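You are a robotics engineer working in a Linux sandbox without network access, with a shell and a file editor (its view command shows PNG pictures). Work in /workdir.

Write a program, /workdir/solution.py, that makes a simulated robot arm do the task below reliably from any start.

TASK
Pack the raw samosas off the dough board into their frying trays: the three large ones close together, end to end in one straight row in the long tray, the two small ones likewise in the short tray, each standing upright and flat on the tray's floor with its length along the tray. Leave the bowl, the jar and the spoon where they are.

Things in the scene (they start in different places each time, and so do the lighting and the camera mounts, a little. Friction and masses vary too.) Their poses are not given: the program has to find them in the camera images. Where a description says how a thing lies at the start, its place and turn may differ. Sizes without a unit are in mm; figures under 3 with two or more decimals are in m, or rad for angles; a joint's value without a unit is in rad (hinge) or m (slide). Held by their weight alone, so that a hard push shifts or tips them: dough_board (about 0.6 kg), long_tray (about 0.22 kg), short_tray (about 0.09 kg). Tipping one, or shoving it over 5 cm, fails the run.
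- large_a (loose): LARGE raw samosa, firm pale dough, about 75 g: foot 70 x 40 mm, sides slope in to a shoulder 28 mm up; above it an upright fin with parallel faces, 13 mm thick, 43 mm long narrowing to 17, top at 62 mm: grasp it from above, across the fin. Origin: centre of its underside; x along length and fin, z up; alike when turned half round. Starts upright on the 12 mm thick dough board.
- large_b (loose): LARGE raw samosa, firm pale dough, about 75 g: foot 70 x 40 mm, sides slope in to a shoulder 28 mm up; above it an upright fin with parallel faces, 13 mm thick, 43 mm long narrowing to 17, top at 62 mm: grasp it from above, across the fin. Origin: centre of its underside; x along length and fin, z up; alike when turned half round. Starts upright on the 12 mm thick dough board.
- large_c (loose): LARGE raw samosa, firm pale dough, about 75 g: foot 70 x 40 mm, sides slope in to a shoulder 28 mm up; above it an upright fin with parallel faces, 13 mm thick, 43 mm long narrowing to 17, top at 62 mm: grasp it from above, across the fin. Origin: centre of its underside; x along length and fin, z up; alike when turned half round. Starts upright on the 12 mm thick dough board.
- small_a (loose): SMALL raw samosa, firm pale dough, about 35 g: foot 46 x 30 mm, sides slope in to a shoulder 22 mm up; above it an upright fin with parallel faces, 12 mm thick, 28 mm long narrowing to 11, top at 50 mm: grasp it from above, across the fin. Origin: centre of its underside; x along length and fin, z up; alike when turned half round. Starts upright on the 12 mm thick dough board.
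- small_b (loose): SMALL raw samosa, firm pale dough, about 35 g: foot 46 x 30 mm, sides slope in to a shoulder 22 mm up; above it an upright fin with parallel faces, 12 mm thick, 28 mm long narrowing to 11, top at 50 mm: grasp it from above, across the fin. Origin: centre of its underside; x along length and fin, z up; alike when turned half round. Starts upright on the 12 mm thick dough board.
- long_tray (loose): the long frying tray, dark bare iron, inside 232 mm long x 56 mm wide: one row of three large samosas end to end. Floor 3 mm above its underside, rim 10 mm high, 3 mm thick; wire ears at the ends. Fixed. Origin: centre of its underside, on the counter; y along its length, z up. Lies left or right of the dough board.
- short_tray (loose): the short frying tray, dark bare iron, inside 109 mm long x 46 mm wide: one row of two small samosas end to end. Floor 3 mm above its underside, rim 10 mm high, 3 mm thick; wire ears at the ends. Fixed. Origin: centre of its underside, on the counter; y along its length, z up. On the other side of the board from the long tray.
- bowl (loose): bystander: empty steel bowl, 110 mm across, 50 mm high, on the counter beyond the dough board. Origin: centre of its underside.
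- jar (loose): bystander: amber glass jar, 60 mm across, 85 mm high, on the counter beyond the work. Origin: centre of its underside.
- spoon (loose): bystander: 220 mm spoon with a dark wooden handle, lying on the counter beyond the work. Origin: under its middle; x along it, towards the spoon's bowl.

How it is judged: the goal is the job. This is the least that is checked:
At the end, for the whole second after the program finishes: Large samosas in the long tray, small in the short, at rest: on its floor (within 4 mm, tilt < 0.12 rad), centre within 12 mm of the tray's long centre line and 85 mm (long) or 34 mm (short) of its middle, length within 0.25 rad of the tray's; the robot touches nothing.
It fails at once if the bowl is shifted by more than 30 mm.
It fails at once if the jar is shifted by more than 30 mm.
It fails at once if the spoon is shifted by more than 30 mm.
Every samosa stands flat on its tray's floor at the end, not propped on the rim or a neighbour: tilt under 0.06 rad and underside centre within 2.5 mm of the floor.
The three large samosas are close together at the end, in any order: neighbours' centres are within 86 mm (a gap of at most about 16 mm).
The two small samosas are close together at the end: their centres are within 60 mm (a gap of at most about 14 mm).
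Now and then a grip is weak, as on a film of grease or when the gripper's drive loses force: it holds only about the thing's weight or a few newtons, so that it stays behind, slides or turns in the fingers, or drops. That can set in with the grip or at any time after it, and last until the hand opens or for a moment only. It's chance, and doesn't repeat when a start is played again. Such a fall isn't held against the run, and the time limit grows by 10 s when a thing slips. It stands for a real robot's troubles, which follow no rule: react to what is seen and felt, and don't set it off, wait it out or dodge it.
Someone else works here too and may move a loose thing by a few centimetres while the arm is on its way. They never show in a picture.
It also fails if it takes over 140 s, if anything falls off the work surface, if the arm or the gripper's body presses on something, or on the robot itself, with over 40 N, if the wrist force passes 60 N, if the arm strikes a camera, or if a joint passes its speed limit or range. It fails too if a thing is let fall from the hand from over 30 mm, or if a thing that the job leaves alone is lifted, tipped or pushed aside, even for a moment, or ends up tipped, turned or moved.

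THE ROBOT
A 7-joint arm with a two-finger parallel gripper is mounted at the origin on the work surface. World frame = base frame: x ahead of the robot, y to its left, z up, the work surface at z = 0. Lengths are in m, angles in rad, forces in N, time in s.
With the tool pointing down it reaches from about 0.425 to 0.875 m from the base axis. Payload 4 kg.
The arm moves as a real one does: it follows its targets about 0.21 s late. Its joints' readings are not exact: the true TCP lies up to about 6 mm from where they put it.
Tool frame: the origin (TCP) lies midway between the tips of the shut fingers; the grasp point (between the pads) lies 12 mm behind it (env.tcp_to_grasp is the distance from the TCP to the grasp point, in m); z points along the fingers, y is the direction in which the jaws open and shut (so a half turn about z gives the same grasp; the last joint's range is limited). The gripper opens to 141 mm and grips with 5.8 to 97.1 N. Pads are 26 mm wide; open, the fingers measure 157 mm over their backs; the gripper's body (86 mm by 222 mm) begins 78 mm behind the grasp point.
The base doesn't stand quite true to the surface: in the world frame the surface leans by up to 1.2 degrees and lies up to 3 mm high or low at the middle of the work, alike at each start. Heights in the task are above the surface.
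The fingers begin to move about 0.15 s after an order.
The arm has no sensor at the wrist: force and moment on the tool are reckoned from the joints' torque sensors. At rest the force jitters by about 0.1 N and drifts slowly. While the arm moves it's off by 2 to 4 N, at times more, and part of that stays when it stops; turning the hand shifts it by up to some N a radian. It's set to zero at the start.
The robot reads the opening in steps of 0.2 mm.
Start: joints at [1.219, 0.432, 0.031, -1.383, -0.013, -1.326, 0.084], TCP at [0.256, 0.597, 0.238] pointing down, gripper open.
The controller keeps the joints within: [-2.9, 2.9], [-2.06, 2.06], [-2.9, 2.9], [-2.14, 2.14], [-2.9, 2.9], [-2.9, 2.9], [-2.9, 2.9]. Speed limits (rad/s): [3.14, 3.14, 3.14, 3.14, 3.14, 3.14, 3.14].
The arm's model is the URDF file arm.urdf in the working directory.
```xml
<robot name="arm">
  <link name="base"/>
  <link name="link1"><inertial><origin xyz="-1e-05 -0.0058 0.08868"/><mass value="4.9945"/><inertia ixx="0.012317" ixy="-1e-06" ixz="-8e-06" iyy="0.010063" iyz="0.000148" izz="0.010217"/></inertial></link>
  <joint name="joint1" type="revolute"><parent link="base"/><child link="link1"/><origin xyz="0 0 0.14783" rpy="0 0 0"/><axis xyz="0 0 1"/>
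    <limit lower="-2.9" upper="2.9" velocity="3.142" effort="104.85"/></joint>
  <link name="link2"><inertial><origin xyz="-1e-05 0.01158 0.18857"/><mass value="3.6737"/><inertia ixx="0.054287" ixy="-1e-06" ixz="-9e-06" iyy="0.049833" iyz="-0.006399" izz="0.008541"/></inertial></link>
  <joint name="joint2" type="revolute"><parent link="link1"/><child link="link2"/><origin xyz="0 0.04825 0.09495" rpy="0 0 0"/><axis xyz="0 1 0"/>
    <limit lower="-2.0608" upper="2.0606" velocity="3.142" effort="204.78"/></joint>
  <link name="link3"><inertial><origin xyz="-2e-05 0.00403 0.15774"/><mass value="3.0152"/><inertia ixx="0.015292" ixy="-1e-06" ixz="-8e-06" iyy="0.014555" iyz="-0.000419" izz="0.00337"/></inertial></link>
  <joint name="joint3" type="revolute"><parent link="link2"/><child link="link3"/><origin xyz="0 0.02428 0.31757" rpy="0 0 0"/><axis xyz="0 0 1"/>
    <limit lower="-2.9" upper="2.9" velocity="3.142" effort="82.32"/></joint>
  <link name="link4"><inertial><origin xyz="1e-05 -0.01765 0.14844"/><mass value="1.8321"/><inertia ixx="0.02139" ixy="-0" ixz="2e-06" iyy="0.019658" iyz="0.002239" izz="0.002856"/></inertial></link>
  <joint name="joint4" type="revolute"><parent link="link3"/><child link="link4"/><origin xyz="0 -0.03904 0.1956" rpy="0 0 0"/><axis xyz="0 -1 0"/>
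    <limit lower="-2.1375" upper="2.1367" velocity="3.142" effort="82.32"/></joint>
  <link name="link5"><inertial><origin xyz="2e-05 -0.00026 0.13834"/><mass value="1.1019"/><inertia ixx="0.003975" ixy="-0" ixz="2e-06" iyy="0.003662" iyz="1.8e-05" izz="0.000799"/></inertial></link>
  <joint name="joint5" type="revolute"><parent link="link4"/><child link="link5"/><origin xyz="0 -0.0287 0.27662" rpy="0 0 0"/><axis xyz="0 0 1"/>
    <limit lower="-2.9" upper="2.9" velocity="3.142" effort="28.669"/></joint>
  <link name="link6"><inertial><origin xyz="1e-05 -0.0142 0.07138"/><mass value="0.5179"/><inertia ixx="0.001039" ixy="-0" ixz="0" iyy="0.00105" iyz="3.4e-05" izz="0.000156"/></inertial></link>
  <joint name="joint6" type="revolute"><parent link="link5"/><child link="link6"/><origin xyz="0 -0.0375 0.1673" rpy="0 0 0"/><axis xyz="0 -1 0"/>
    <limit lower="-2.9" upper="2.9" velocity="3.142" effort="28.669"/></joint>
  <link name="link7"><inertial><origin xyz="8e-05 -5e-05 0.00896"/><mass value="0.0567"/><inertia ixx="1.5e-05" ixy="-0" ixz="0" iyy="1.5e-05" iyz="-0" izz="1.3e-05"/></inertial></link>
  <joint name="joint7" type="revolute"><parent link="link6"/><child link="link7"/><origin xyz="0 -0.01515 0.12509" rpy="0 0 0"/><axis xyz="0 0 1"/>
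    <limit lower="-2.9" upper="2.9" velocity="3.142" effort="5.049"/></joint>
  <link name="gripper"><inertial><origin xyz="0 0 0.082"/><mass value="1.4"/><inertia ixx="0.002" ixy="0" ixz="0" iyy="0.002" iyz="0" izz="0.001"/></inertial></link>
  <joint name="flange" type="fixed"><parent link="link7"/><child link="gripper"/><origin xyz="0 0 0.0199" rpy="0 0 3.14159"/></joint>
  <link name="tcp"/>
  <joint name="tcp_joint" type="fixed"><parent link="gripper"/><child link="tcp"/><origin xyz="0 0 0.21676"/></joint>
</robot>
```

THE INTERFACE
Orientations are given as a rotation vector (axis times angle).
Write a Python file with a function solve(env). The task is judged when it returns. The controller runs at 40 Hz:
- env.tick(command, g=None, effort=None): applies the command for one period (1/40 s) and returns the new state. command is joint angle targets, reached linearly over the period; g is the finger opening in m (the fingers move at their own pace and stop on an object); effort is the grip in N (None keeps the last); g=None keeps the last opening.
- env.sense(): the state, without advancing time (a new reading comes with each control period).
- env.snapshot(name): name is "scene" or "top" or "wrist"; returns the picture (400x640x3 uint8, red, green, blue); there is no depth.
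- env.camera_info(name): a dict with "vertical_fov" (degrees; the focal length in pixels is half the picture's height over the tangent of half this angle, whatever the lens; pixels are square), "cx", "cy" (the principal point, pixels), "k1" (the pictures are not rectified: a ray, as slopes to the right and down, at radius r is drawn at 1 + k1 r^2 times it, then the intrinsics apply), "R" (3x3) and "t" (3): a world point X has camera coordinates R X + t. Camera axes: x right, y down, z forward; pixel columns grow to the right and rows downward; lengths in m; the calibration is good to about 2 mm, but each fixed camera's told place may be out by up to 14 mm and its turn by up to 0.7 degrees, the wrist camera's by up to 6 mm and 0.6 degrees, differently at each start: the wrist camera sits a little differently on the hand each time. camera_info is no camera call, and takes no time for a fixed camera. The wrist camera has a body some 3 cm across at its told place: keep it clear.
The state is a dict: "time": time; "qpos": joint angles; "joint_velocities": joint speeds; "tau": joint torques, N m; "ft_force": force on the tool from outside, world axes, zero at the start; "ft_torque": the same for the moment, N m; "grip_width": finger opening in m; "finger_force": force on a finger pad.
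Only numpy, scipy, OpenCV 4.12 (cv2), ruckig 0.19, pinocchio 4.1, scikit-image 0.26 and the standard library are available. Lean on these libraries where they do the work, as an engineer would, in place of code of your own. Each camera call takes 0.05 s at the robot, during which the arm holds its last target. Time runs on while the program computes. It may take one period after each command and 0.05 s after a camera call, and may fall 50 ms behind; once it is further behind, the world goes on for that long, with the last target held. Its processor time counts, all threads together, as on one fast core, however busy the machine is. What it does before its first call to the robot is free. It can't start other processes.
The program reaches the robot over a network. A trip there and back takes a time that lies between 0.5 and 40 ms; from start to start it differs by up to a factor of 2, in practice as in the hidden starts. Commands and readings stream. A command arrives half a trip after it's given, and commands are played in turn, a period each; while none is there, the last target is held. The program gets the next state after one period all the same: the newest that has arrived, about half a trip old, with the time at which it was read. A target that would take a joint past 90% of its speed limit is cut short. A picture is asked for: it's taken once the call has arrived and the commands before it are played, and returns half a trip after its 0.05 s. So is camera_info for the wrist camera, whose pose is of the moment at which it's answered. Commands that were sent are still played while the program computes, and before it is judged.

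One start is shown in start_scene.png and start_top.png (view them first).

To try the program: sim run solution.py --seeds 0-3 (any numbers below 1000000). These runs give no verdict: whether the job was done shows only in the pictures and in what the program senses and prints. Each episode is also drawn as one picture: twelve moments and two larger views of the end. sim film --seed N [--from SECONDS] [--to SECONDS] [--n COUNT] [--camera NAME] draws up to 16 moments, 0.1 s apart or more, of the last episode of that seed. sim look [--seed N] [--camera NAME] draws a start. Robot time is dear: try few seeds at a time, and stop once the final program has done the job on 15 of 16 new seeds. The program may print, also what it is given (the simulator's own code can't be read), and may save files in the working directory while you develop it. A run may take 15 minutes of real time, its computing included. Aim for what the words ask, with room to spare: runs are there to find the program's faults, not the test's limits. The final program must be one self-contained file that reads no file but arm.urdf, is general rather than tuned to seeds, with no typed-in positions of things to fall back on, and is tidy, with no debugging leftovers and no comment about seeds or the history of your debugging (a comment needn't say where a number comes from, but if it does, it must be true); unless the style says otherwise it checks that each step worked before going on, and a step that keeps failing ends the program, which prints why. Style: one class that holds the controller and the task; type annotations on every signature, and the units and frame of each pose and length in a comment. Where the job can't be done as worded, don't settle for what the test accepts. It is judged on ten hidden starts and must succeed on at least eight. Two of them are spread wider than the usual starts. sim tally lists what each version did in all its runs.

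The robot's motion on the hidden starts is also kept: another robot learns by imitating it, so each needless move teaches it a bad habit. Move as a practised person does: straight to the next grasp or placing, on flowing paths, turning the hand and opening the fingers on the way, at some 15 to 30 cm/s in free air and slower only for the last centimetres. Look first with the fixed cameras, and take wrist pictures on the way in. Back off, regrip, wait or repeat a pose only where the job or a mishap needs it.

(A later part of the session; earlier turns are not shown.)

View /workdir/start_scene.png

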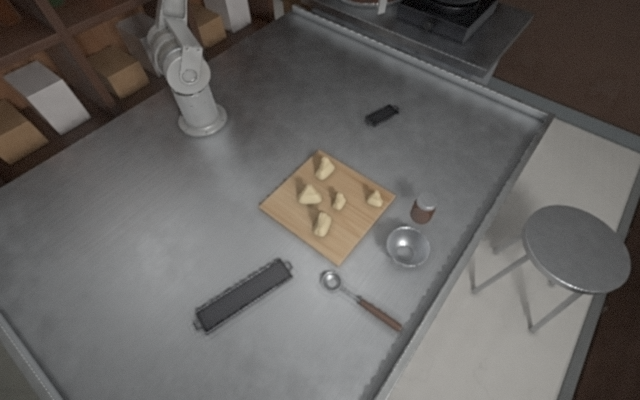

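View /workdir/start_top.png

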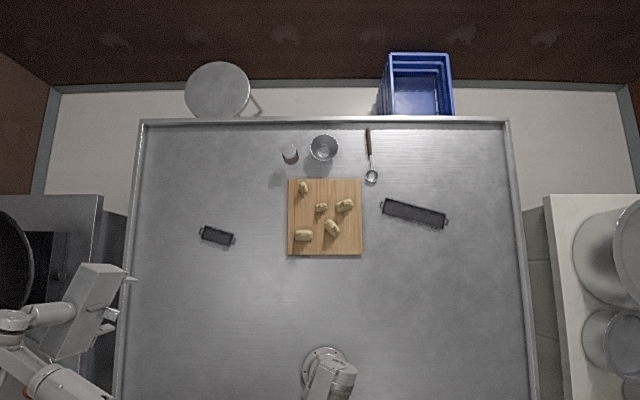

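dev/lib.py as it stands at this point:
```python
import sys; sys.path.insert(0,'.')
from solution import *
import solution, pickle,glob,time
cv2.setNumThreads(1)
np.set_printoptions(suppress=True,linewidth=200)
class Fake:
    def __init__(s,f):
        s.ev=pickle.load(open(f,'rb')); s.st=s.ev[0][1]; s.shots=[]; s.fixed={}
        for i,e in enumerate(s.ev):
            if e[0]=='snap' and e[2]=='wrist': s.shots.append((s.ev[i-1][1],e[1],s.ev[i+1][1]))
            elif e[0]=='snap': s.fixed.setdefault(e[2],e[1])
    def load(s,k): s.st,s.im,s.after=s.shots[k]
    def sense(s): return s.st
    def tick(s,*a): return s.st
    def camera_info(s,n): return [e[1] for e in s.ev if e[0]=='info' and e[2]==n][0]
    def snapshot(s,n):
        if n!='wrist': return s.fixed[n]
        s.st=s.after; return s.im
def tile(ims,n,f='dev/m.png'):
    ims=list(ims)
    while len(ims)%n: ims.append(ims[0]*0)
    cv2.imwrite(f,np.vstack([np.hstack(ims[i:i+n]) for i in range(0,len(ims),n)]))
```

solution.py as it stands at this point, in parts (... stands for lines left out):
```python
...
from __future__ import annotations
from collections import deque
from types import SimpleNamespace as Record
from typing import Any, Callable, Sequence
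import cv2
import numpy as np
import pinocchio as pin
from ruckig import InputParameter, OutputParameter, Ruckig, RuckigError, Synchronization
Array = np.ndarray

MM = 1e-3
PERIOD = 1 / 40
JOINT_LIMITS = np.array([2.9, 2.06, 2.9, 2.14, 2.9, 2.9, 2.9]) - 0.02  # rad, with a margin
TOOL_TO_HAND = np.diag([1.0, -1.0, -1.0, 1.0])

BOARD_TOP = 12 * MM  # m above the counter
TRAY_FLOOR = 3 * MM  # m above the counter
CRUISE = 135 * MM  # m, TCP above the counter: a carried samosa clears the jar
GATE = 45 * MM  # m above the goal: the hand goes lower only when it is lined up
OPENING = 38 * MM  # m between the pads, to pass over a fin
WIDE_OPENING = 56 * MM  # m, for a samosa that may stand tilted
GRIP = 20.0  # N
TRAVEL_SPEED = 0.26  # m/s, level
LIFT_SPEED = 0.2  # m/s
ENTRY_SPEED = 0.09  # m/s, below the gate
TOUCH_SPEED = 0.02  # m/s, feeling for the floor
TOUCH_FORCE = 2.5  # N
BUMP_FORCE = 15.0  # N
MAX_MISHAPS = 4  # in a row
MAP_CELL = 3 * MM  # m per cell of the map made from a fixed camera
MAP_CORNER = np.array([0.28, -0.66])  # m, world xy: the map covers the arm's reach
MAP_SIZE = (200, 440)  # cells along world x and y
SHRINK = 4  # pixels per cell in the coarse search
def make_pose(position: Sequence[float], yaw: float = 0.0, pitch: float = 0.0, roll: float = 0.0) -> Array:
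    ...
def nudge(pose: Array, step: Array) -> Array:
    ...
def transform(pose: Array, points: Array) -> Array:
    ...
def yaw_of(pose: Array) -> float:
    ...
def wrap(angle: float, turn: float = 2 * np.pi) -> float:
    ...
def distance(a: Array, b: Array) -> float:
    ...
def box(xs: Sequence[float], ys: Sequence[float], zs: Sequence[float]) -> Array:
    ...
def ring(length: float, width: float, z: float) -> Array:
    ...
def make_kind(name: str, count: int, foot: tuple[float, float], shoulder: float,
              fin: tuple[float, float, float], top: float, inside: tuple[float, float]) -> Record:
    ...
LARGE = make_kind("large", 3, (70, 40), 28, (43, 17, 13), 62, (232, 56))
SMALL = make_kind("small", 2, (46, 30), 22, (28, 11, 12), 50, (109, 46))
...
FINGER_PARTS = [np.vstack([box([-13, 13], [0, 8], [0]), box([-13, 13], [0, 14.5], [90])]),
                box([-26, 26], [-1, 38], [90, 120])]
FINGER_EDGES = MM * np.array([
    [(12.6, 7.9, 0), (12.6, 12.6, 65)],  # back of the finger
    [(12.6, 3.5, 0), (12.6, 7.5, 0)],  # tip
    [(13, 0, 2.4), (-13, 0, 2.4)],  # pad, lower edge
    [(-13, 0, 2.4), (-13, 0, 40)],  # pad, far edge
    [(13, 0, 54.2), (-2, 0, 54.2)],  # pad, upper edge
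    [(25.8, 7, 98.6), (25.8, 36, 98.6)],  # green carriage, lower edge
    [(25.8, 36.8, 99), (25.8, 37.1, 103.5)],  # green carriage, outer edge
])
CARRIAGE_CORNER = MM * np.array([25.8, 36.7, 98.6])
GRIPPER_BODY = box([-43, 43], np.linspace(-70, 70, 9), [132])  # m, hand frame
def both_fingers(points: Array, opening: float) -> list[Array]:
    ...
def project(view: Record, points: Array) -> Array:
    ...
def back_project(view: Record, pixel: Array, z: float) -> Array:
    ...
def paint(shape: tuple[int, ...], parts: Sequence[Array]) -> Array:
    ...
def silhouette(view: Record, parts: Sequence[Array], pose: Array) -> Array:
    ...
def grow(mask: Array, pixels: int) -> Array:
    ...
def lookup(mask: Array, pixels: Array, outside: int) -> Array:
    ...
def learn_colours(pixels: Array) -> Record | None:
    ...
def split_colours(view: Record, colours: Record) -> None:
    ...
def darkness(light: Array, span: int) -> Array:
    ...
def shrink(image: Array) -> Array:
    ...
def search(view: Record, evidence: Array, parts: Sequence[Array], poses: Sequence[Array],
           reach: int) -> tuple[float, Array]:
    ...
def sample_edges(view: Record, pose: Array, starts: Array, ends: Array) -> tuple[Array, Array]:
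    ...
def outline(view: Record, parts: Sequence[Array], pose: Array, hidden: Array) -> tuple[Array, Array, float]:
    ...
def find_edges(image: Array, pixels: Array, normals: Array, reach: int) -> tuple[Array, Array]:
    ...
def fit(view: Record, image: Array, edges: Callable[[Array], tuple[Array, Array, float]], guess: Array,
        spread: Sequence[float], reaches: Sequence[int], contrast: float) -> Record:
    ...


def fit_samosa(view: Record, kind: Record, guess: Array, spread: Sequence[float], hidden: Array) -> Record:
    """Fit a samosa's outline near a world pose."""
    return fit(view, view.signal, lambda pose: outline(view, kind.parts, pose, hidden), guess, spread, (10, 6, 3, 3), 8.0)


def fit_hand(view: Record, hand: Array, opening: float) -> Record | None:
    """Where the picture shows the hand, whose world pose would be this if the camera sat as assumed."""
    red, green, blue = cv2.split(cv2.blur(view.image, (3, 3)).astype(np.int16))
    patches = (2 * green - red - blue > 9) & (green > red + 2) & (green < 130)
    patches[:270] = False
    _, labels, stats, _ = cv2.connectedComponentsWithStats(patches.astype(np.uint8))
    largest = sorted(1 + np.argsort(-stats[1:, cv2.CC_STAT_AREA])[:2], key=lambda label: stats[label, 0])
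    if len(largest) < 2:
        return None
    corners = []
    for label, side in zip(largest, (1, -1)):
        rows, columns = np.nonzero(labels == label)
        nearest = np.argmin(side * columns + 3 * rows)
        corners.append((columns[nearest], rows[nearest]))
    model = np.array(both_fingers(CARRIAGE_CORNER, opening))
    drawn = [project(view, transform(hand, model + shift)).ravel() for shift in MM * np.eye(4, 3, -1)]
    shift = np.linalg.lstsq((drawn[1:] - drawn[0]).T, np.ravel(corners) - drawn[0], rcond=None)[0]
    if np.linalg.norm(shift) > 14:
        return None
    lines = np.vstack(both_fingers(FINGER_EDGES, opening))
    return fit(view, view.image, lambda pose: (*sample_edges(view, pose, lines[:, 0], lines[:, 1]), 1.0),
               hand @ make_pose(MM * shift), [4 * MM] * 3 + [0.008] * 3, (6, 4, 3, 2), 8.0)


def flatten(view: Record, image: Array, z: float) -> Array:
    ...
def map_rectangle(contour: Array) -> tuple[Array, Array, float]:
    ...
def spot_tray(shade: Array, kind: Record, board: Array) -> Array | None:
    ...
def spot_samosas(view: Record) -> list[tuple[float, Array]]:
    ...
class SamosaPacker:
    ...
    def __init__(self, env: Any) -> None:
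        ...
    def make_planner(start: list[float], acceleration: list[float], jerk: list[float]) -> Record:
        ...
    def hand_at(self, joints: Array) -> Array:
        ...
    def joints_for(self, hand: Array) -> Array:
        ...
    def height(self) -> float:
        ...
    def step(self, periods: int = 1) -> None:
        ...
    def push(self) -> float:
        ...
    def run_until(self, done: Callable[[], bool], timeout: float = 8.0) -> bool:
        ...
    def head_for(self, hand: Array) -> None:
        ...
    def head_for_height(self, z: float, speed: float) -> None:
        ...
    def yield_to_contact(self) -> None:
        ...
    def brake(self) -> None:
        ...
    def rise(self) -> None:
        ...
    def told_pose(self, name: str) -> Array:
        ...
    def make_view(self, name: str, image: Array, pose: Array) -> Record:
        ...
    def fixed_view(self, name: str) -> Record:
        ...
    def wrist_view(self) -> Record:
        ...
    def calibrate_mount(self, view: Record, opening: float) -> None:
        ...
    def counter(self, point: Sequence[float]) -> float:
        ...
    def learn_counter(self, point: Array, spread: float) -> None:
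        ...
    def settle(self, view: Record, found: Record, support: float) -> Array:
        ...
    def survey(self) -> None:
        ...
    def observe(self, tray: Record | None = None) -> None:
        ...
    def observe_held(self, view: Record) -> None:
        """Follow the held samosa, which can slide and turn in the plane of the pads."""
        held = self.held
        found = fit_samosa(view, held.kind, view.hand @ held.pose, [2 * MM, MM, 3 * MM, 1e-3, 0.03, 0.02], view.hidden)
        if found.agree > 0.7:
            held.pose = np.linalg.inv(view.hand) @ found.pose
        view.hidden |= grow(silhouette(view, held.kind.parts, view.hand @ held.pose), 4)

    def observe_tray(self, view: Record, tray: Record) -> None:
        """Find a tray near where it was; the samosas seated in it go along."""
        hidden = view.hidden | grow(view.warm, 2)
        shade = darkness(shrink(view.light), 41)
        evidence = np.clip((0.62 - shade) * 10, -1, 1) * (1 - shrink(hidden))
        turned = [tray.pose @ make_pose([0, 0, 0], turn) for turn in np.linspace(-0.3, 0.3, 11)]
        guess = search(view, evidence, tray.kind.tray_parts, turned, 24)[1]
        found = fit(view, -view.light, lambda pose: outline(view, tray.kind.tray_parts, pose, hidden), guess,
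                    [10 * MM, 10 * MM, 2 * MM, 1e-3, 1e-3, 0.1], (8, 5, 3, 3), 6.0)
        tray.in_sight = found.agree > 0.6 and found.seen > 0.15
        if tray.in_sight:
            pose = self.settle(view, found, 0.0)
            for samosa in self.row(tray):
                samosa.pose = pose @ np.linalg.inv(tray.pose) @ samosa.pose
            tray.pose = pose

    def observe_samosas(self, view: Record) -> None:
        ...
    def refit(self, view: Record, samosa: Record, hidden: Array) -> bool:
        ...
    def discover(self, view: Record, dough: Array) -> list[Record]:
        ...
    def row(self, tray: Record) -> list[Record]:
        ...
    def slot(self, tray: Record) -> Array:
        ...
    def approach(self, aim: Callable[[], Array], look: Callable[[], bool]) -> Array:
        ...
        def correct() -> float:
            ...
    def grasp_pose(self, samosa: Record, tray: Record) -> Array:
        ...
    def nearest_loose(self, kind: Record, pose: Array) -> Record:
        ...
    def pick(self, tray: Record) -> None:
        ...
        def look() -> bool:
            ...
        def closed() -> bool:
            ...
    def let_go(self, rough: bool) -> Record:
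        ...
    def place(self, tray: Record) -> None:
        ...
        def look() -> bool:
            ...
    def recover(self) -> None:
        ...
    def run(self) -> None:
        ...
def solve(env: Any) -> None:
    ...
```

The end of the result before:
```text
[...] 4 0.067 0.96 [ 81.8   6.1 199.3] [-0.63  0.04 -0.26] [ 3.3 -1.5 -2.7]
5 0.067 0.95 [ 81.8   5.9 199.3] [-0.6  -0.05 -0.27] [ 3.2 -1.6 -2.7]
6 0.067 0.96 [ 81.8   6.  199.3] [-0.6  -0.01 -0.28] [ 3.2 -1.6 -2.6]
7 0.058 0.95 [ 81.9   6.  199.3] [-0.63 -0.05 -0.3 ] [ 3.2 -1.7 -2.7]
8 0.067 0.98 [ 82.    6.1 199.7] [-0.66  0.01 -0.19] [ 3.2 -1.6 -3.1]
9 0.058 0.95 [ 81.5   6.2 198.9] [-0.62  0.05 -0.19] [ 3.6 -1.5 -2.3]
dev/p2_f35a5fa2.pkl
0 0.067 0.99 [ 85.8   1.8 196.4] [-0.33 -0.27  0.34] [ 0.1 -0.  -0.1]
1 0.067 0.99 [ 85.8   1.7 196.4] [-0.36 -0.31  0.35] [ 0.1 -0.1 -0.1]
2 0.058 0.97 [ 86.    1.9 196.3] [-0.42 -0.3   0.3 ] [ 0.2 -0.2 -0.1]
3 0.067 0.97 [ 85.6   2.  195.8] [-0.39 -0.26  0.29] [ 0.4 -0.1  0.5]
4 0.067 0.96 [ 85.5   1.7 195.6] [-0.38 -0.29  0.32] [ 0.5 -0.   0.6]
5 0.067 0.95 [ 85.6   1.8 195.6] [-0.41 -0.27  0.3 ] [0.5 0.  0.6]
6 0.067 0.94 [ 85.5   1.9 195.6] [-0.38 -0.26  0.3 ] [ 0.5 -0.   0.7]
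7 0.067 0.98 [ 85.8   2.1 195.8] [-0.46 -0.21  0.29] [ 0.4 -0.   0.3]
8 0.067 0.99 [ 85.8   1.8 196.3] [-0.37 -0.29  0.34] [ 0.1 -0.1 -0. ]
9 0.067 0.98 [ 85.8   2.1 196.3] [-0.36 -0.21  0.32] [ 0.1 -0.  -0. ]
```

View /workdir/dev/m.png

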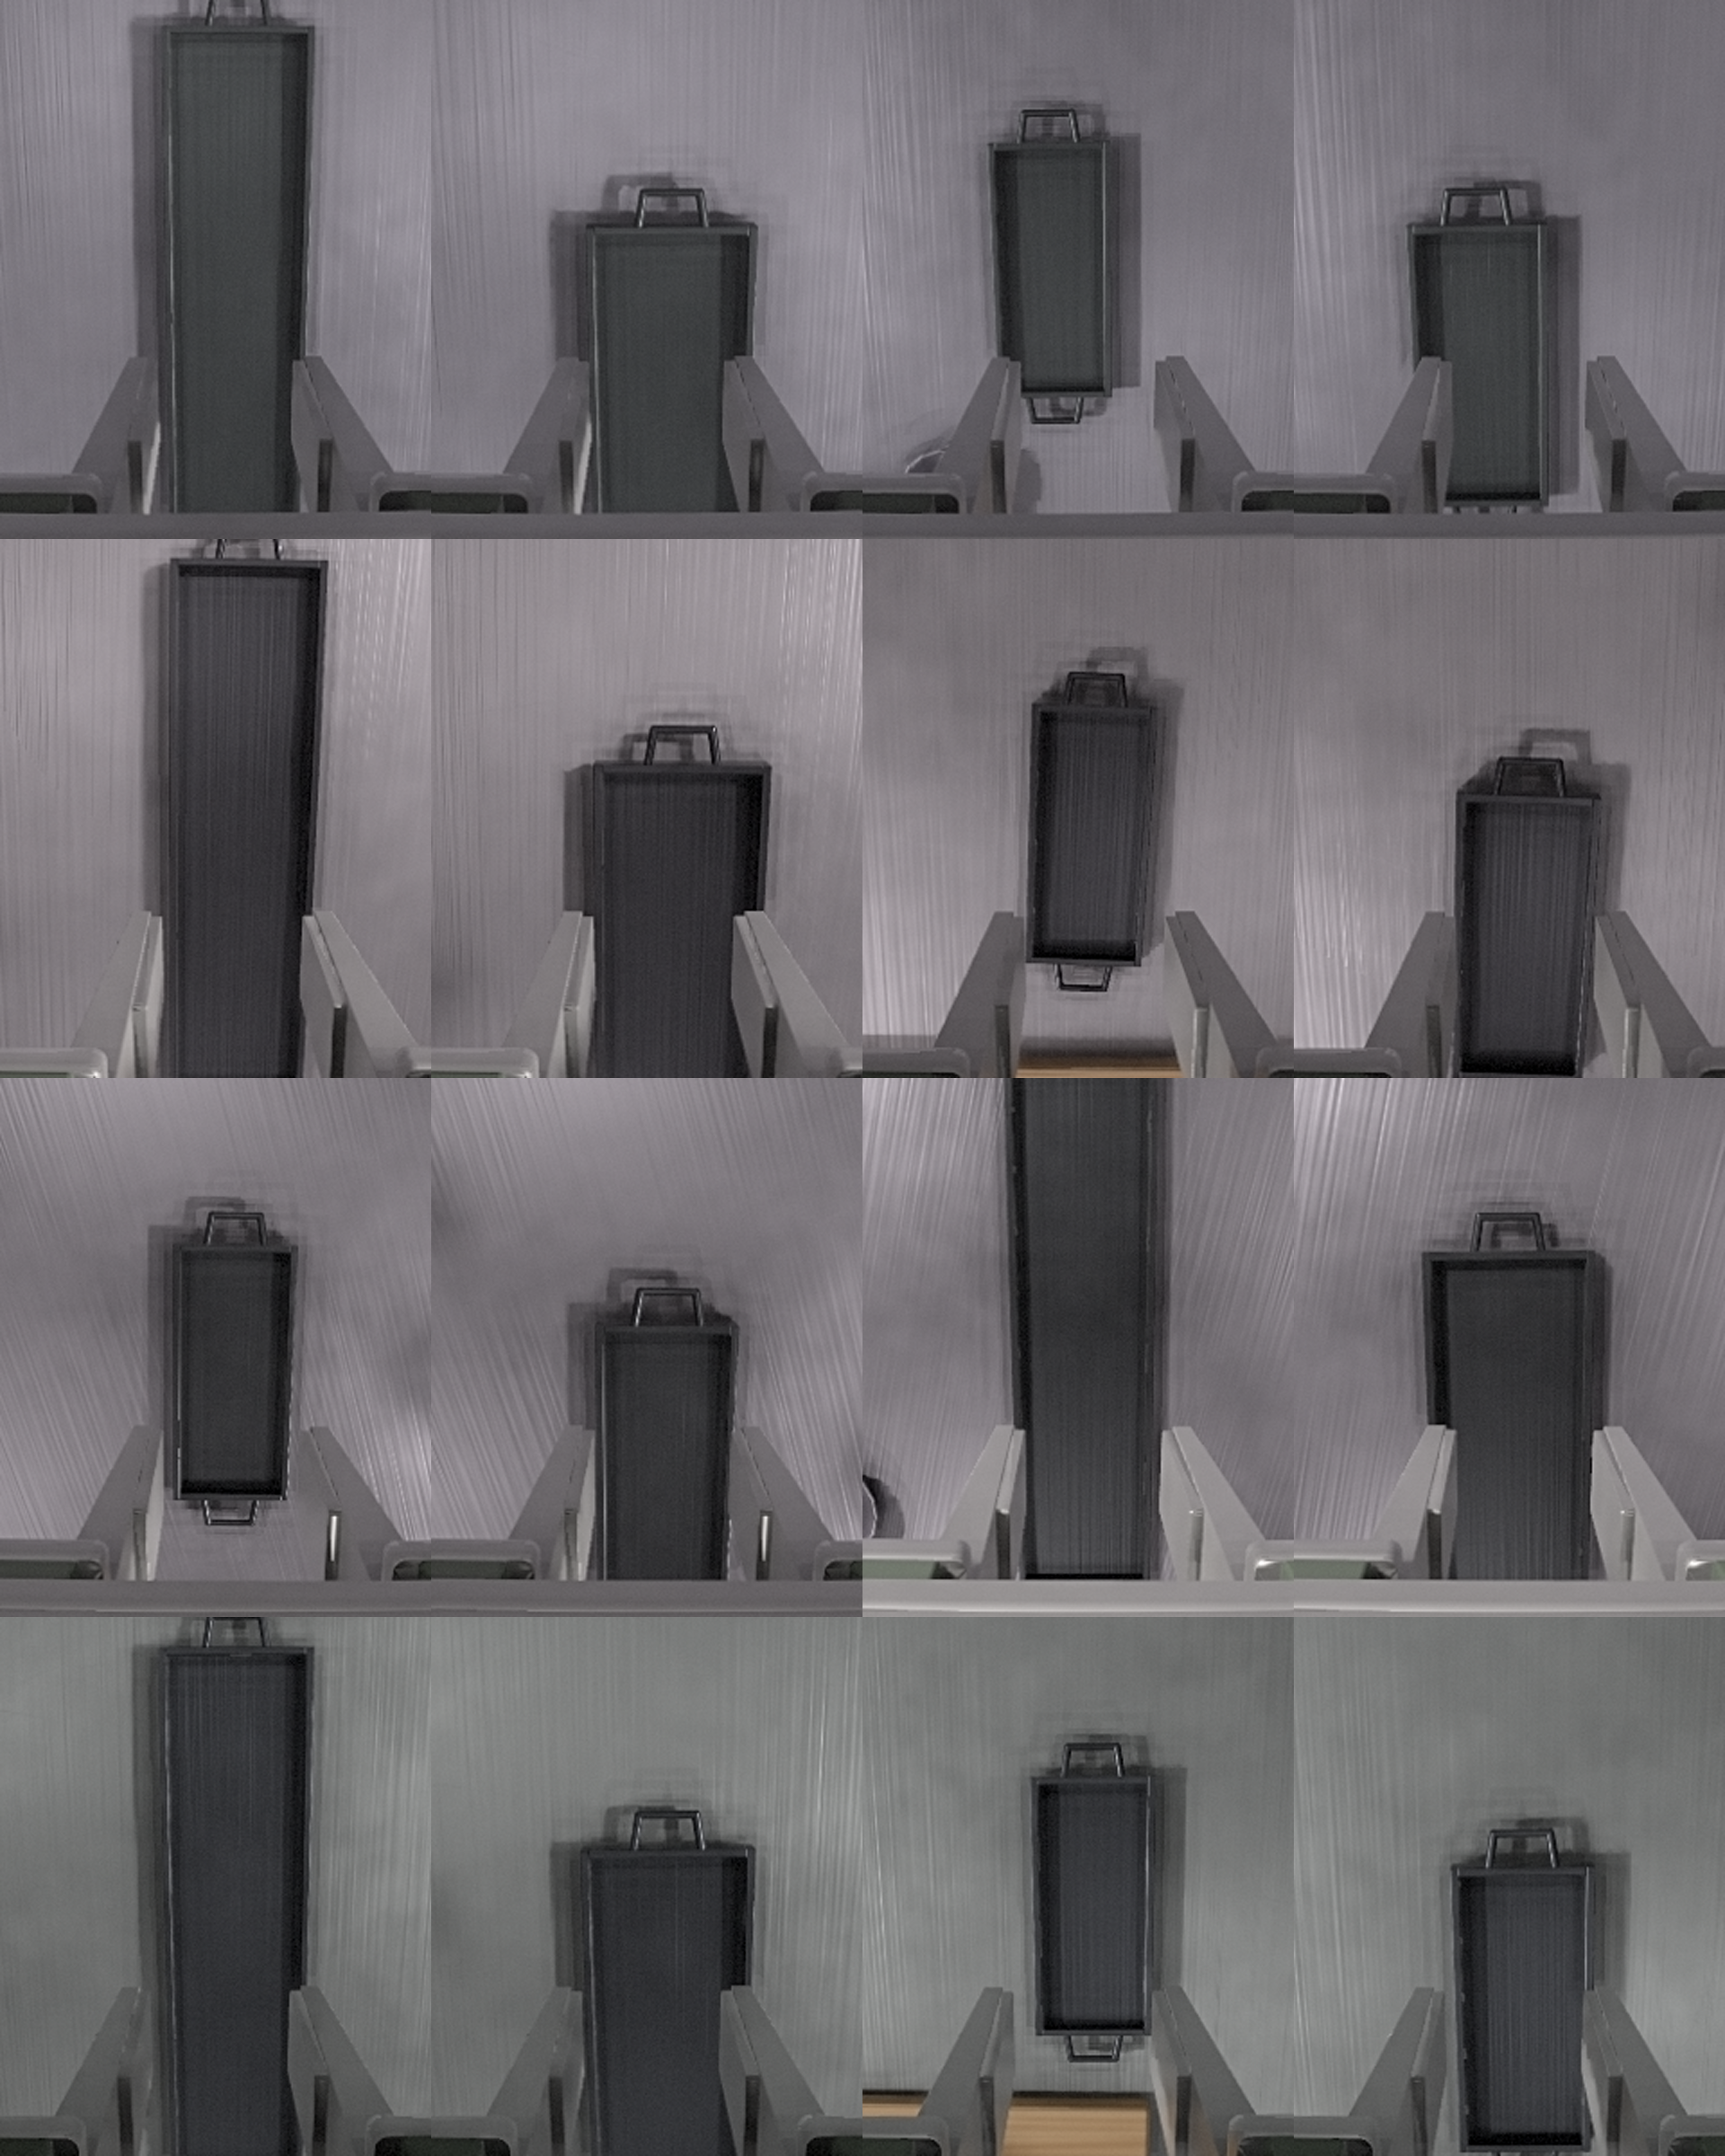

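```bash
cd /workdir; python3 - <<'E'
s=open('solution.py').read()
a=s.index("    red, green, blue = cv2.split(cv2.blur(view.image"); b=s.index("    _, labels, stats, _ = cv2.connectedComponentsWithStats(patches")
s=s[:a]+'''    grey = np.median(view.image[-25:, ::8], axis=(0, 1)) + 1  # the gripper's body
    red, green, blue = cv2.split(cv2.blur(view.image.astype(np.float32), (5, 3)) / grey.astype(np.float32))
    patches = green > 1.05 * np.maximum(red, blue) + 0.005
    patches[:280] = False
'''+s[b:]
a=s.index("    def observe_tray("); b=s.index("        tray.in_sight = found.agree")
s=s[:a]+'''    def observe_tray(self, view: Record, tray: Record) -> None:
        """Find a tray near where it was; the samosas seated in it go along."""
        found = fit_tray(view, tray.kind, tray.pose)
'''+s[b:]
s=s.replace('''def fit_hand(''','''def tray_map(view: Record, images: Sequence[Array], pose: Array, size: Array) -> list[Array]:
    """Images as maps of the plane of a tray's rim, around its world pose: rows run along the
    tray and columns across it, 1 mm apart, size of each to either side of the middle."""
    coarse = [np.linspace(-half - 0.5, half + 0.5, 2 * half // 4 + 1)[:-1] + (half + 0.5) / (2 * half // 4) for half in size]
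    points = box(coarse[0], coarse[1], [RIM / MM]).reshape(len(coarse[0]), -1, 3)
    pixels = cv2.resize(project(view, transform(pose, points)).astype(np.float32), tuple(2 * size[::-1] + 1))
    return [cv2.remap(image, pixels, None, cv2.INTER_LINEAR, borderValue=0) for image in images]


def fit_tray(view: Record, kind: Record, guess: Array) -> Record:
    """Find a tray within some centimetres of a world pose. Shadows blur its outline, so the
    fit goes by the inner edge of the rim, where the dark wall meets the lighter top."""
    hidden = view.hidden | grow(view.warm, 3)
    images = [np.log(view.light + 8), cv2.erode(1 - hidden, np.ones((3, 3), np.uint8), borderValue=0).astype(np.float32)]
    half = np.round(kind.inside / 2 / MM).astype(int)
    reach = 64

    light, clear = tray_map(view, images, guess, half + reach)
    clear = cv2.erode((clear > 0.99).astype(np.uint8), np.ones((5, 5), np.uint8))
    slope = clear * (cv2.Sobel(light, cv2.CV_32F, 0, 1, ksize=5) + 1j * cv2.Sobel(light, cv2.CV_32F, 1, 0, ksize=5))
    strong = slope[abs(slope) >= np.percentile(abs(slope[::2, ::2]), 96)]
    guess = guess @ make_pose([0, 0, 0], np.angle((strong ** 4 / (abs(strong) ** 3 + 1e-6)).sum()) / 4)

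    light, clear = tray_map(view, images, guess, half + reach)
    clear = cv2.erode((clear > 0.99).astype(np.uint8), np.ones((3, 3), np.uint8))
    view.dbg = (light, clear, guess)
    return Record(agree=0)


def fit_hand(''',1)
s=s.replace("TRAY_FLOOR = 3 * MM  # m above the counter\n","TRAY_FLOOR = 3 * MM  # m above the counter\nRIM = 10 * MM  # m above the counter\n")
open('solution.py','w').write(s)
E
cat > dev/t3.py <<'E'
from lib import *
T=[]
for f in sorted(glob.glob('dev/p2_*')):
    e=Fake(f); P=SamosaPacker(e); P.survey(); print(f); a,b=sorted(P.trays,key=lambda t:-t.pose[1,3])
    for k in (0,1,8,9):
        e.load(k); v=P.wrist_view(); tr=a if k<2 else b; fit_tray(v,tr.kind,tr.pose); L,c,g=v.dbg; print(P.mount_fits,round(yaw_of(g),3))
        im=np.clip((L-2.7)*110,0,255).astype(np.uint8)*c; o=np.zeros((170,125),np.uint8); r=L.shape[0]-20; m=L.shape[1]//2; o[:]=im[r-170:r,m-62:m+63]
        o=cv2.cvtColor(cv2.resize(o,None,fx=3.5,fy=3.5,interpolation=cv2.INTER_CUBIC),8)
        p=L[r-170:r,m+12:m+19].mean(1); cv2.polylines(o,[np.c_[(p-2.7)*50,(np.arange(170)+.5)*3.5].astype(np.int32)],False,(0,0,255))
        p=L[r-80:r-65,m-62:m+63].mean(0); cv2.polylines(o,[np.c_[(np.arange(125)+.5)*3.5,150-(p-2.7)*60].astype(np.int32)],False,(0,255,0))
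        T.append(o)
tile(T,4)
E
cd /workdir; PYTHONPATH=dev python3 dev/t3.py
```

View /workdir/dev/m.png

```text
Traceback (most recent call last):
  File "/workdir/dev/t3.py", line 1, in <module>
    from lib import *
  File "/workdir/dev/lib.py", line 2, in <module>
    from solution import *
  File "/workdir/solution.py", line 21, in <module>
    import cv2
ModuleNotFoundError: No module named 'cv2'
```

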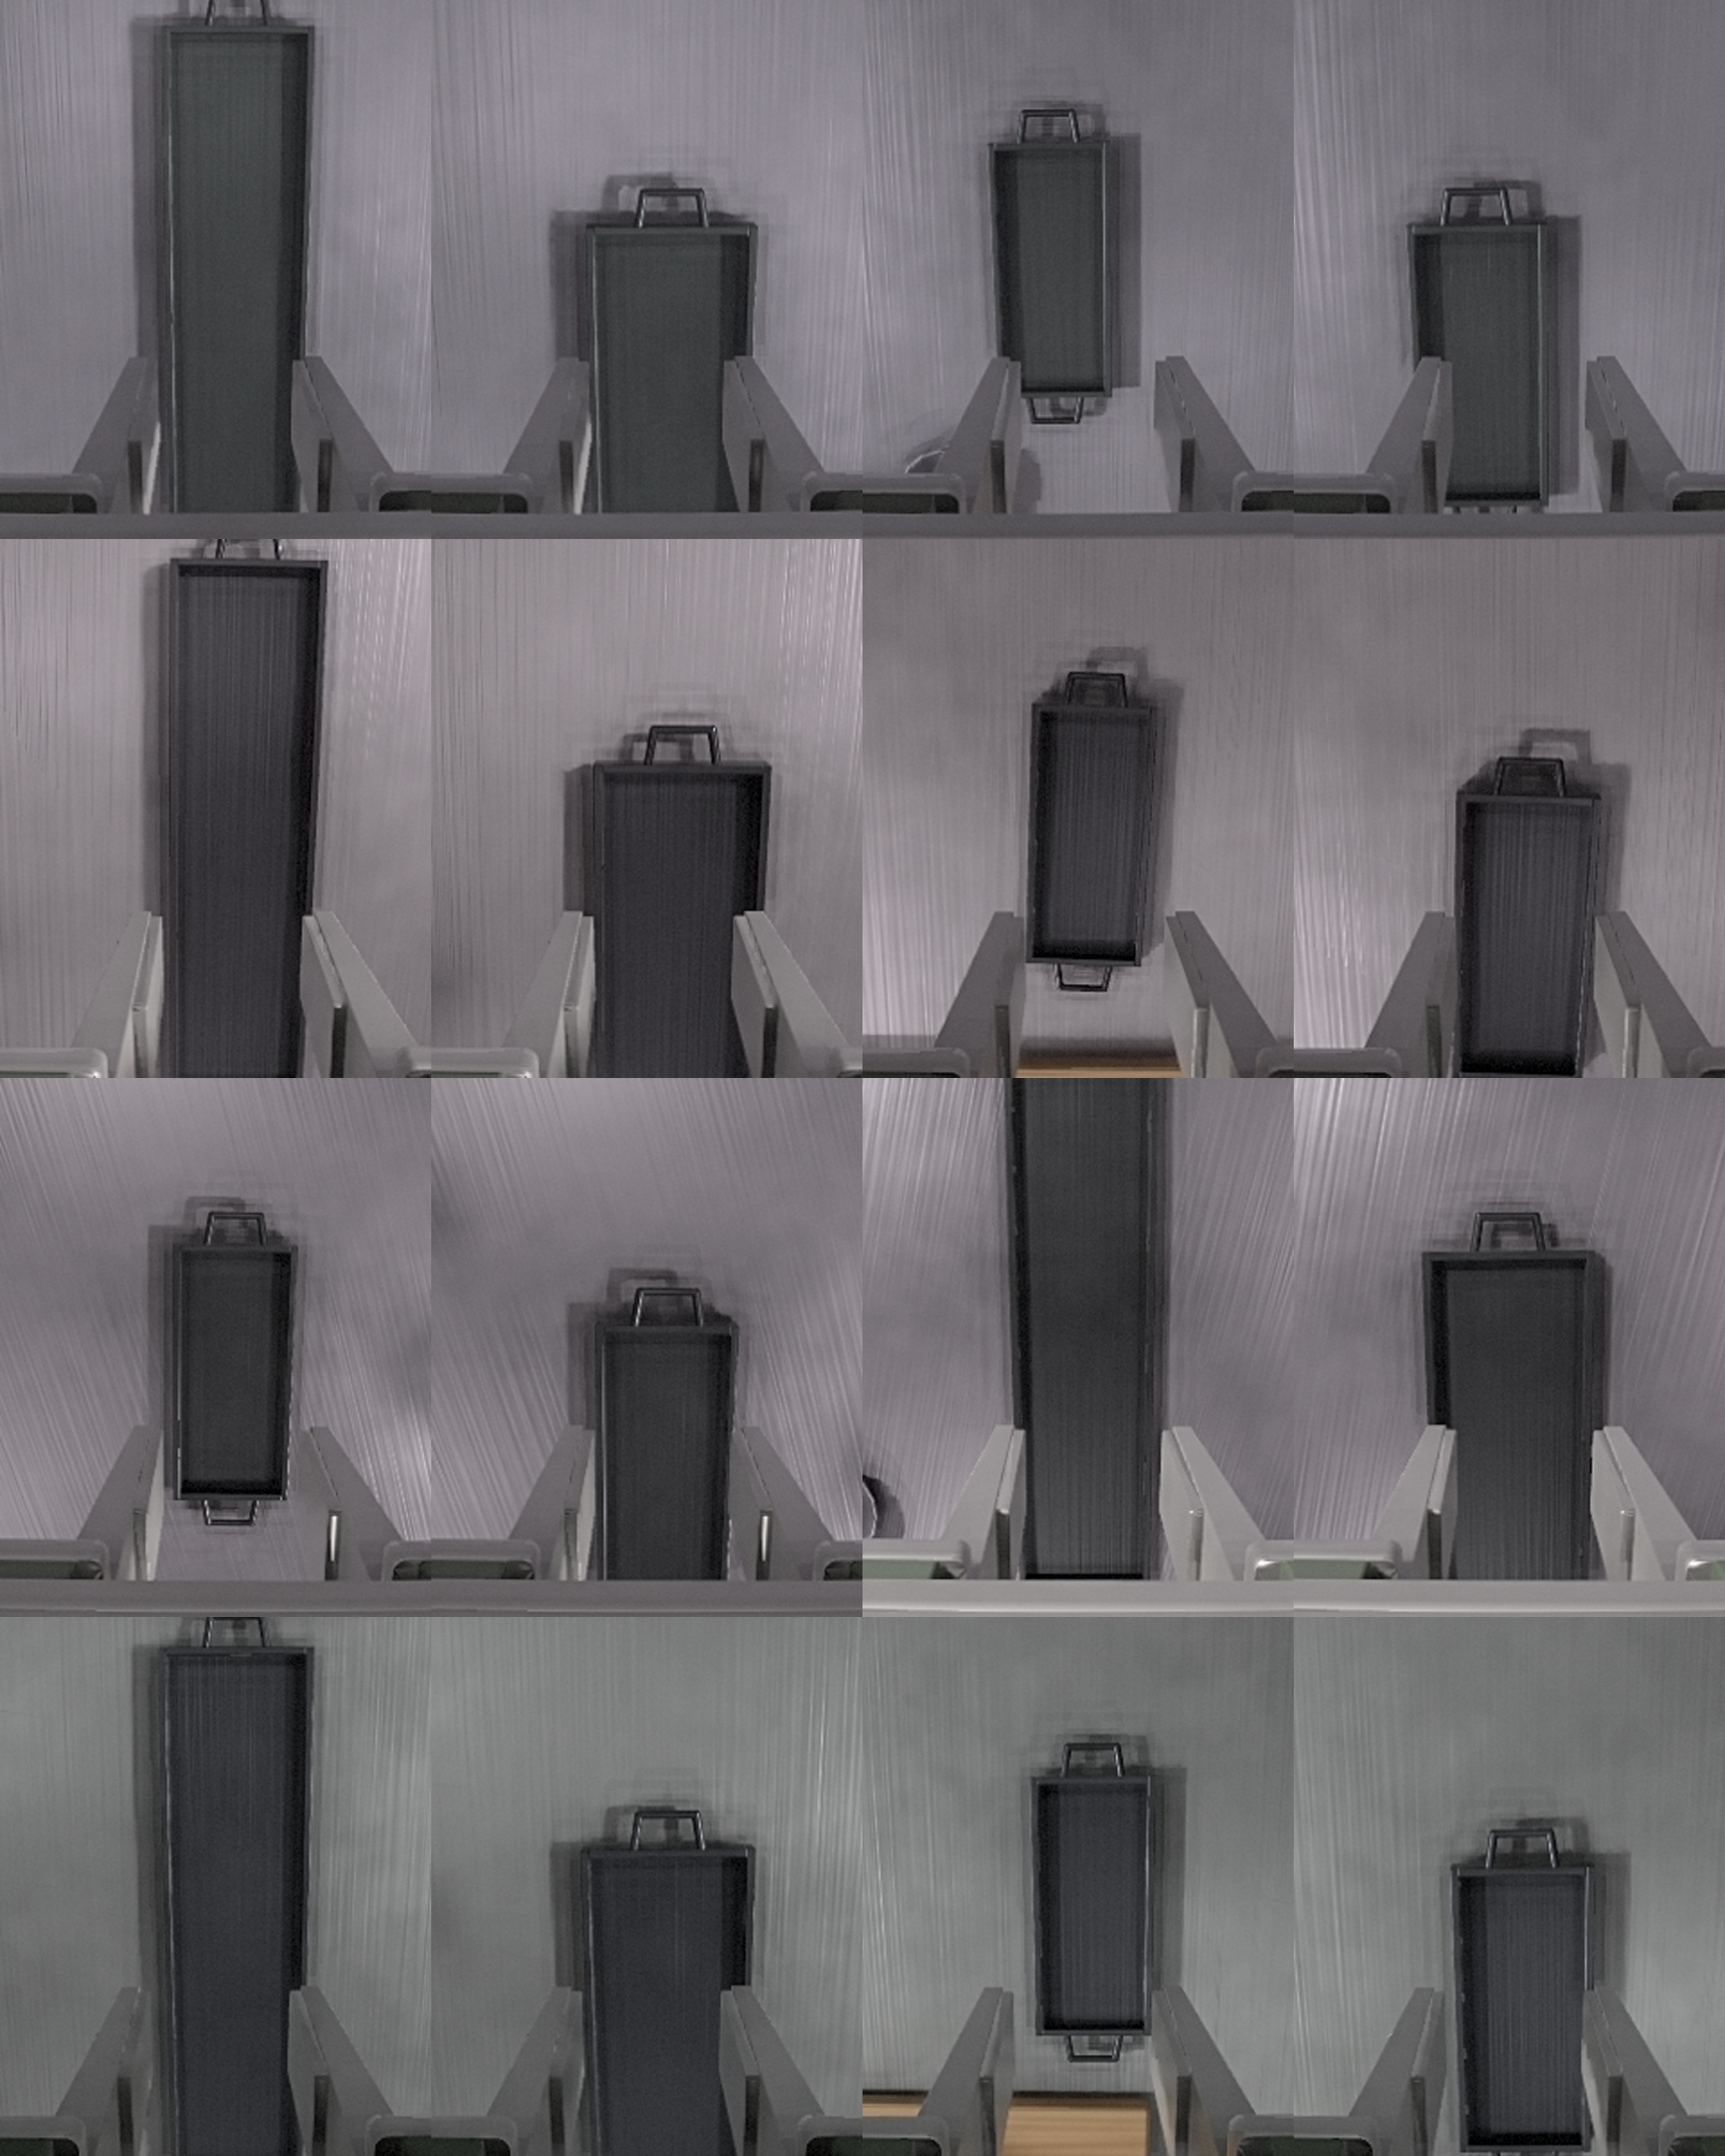

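```bash
cd /workdir; python3 dev/t3.py
```

View /workdir/dev/m.png

```text
dev/p2_15acb3e1.pkl
0 1.572
0 1.568
1 -1.552
2 -1.564
dev/p2_2e97e816.pkl
1 1.6
2 1.623
3 -1.601
3 -1.607
dev/p2_8ebf55e7.pkl
1 1.273
2 1.266
3 -1.351
3 -1.361
dev/p2_f35a5fa2.pkl
1 1.584
2 1.578
3 -1.568
3 -1.563
```

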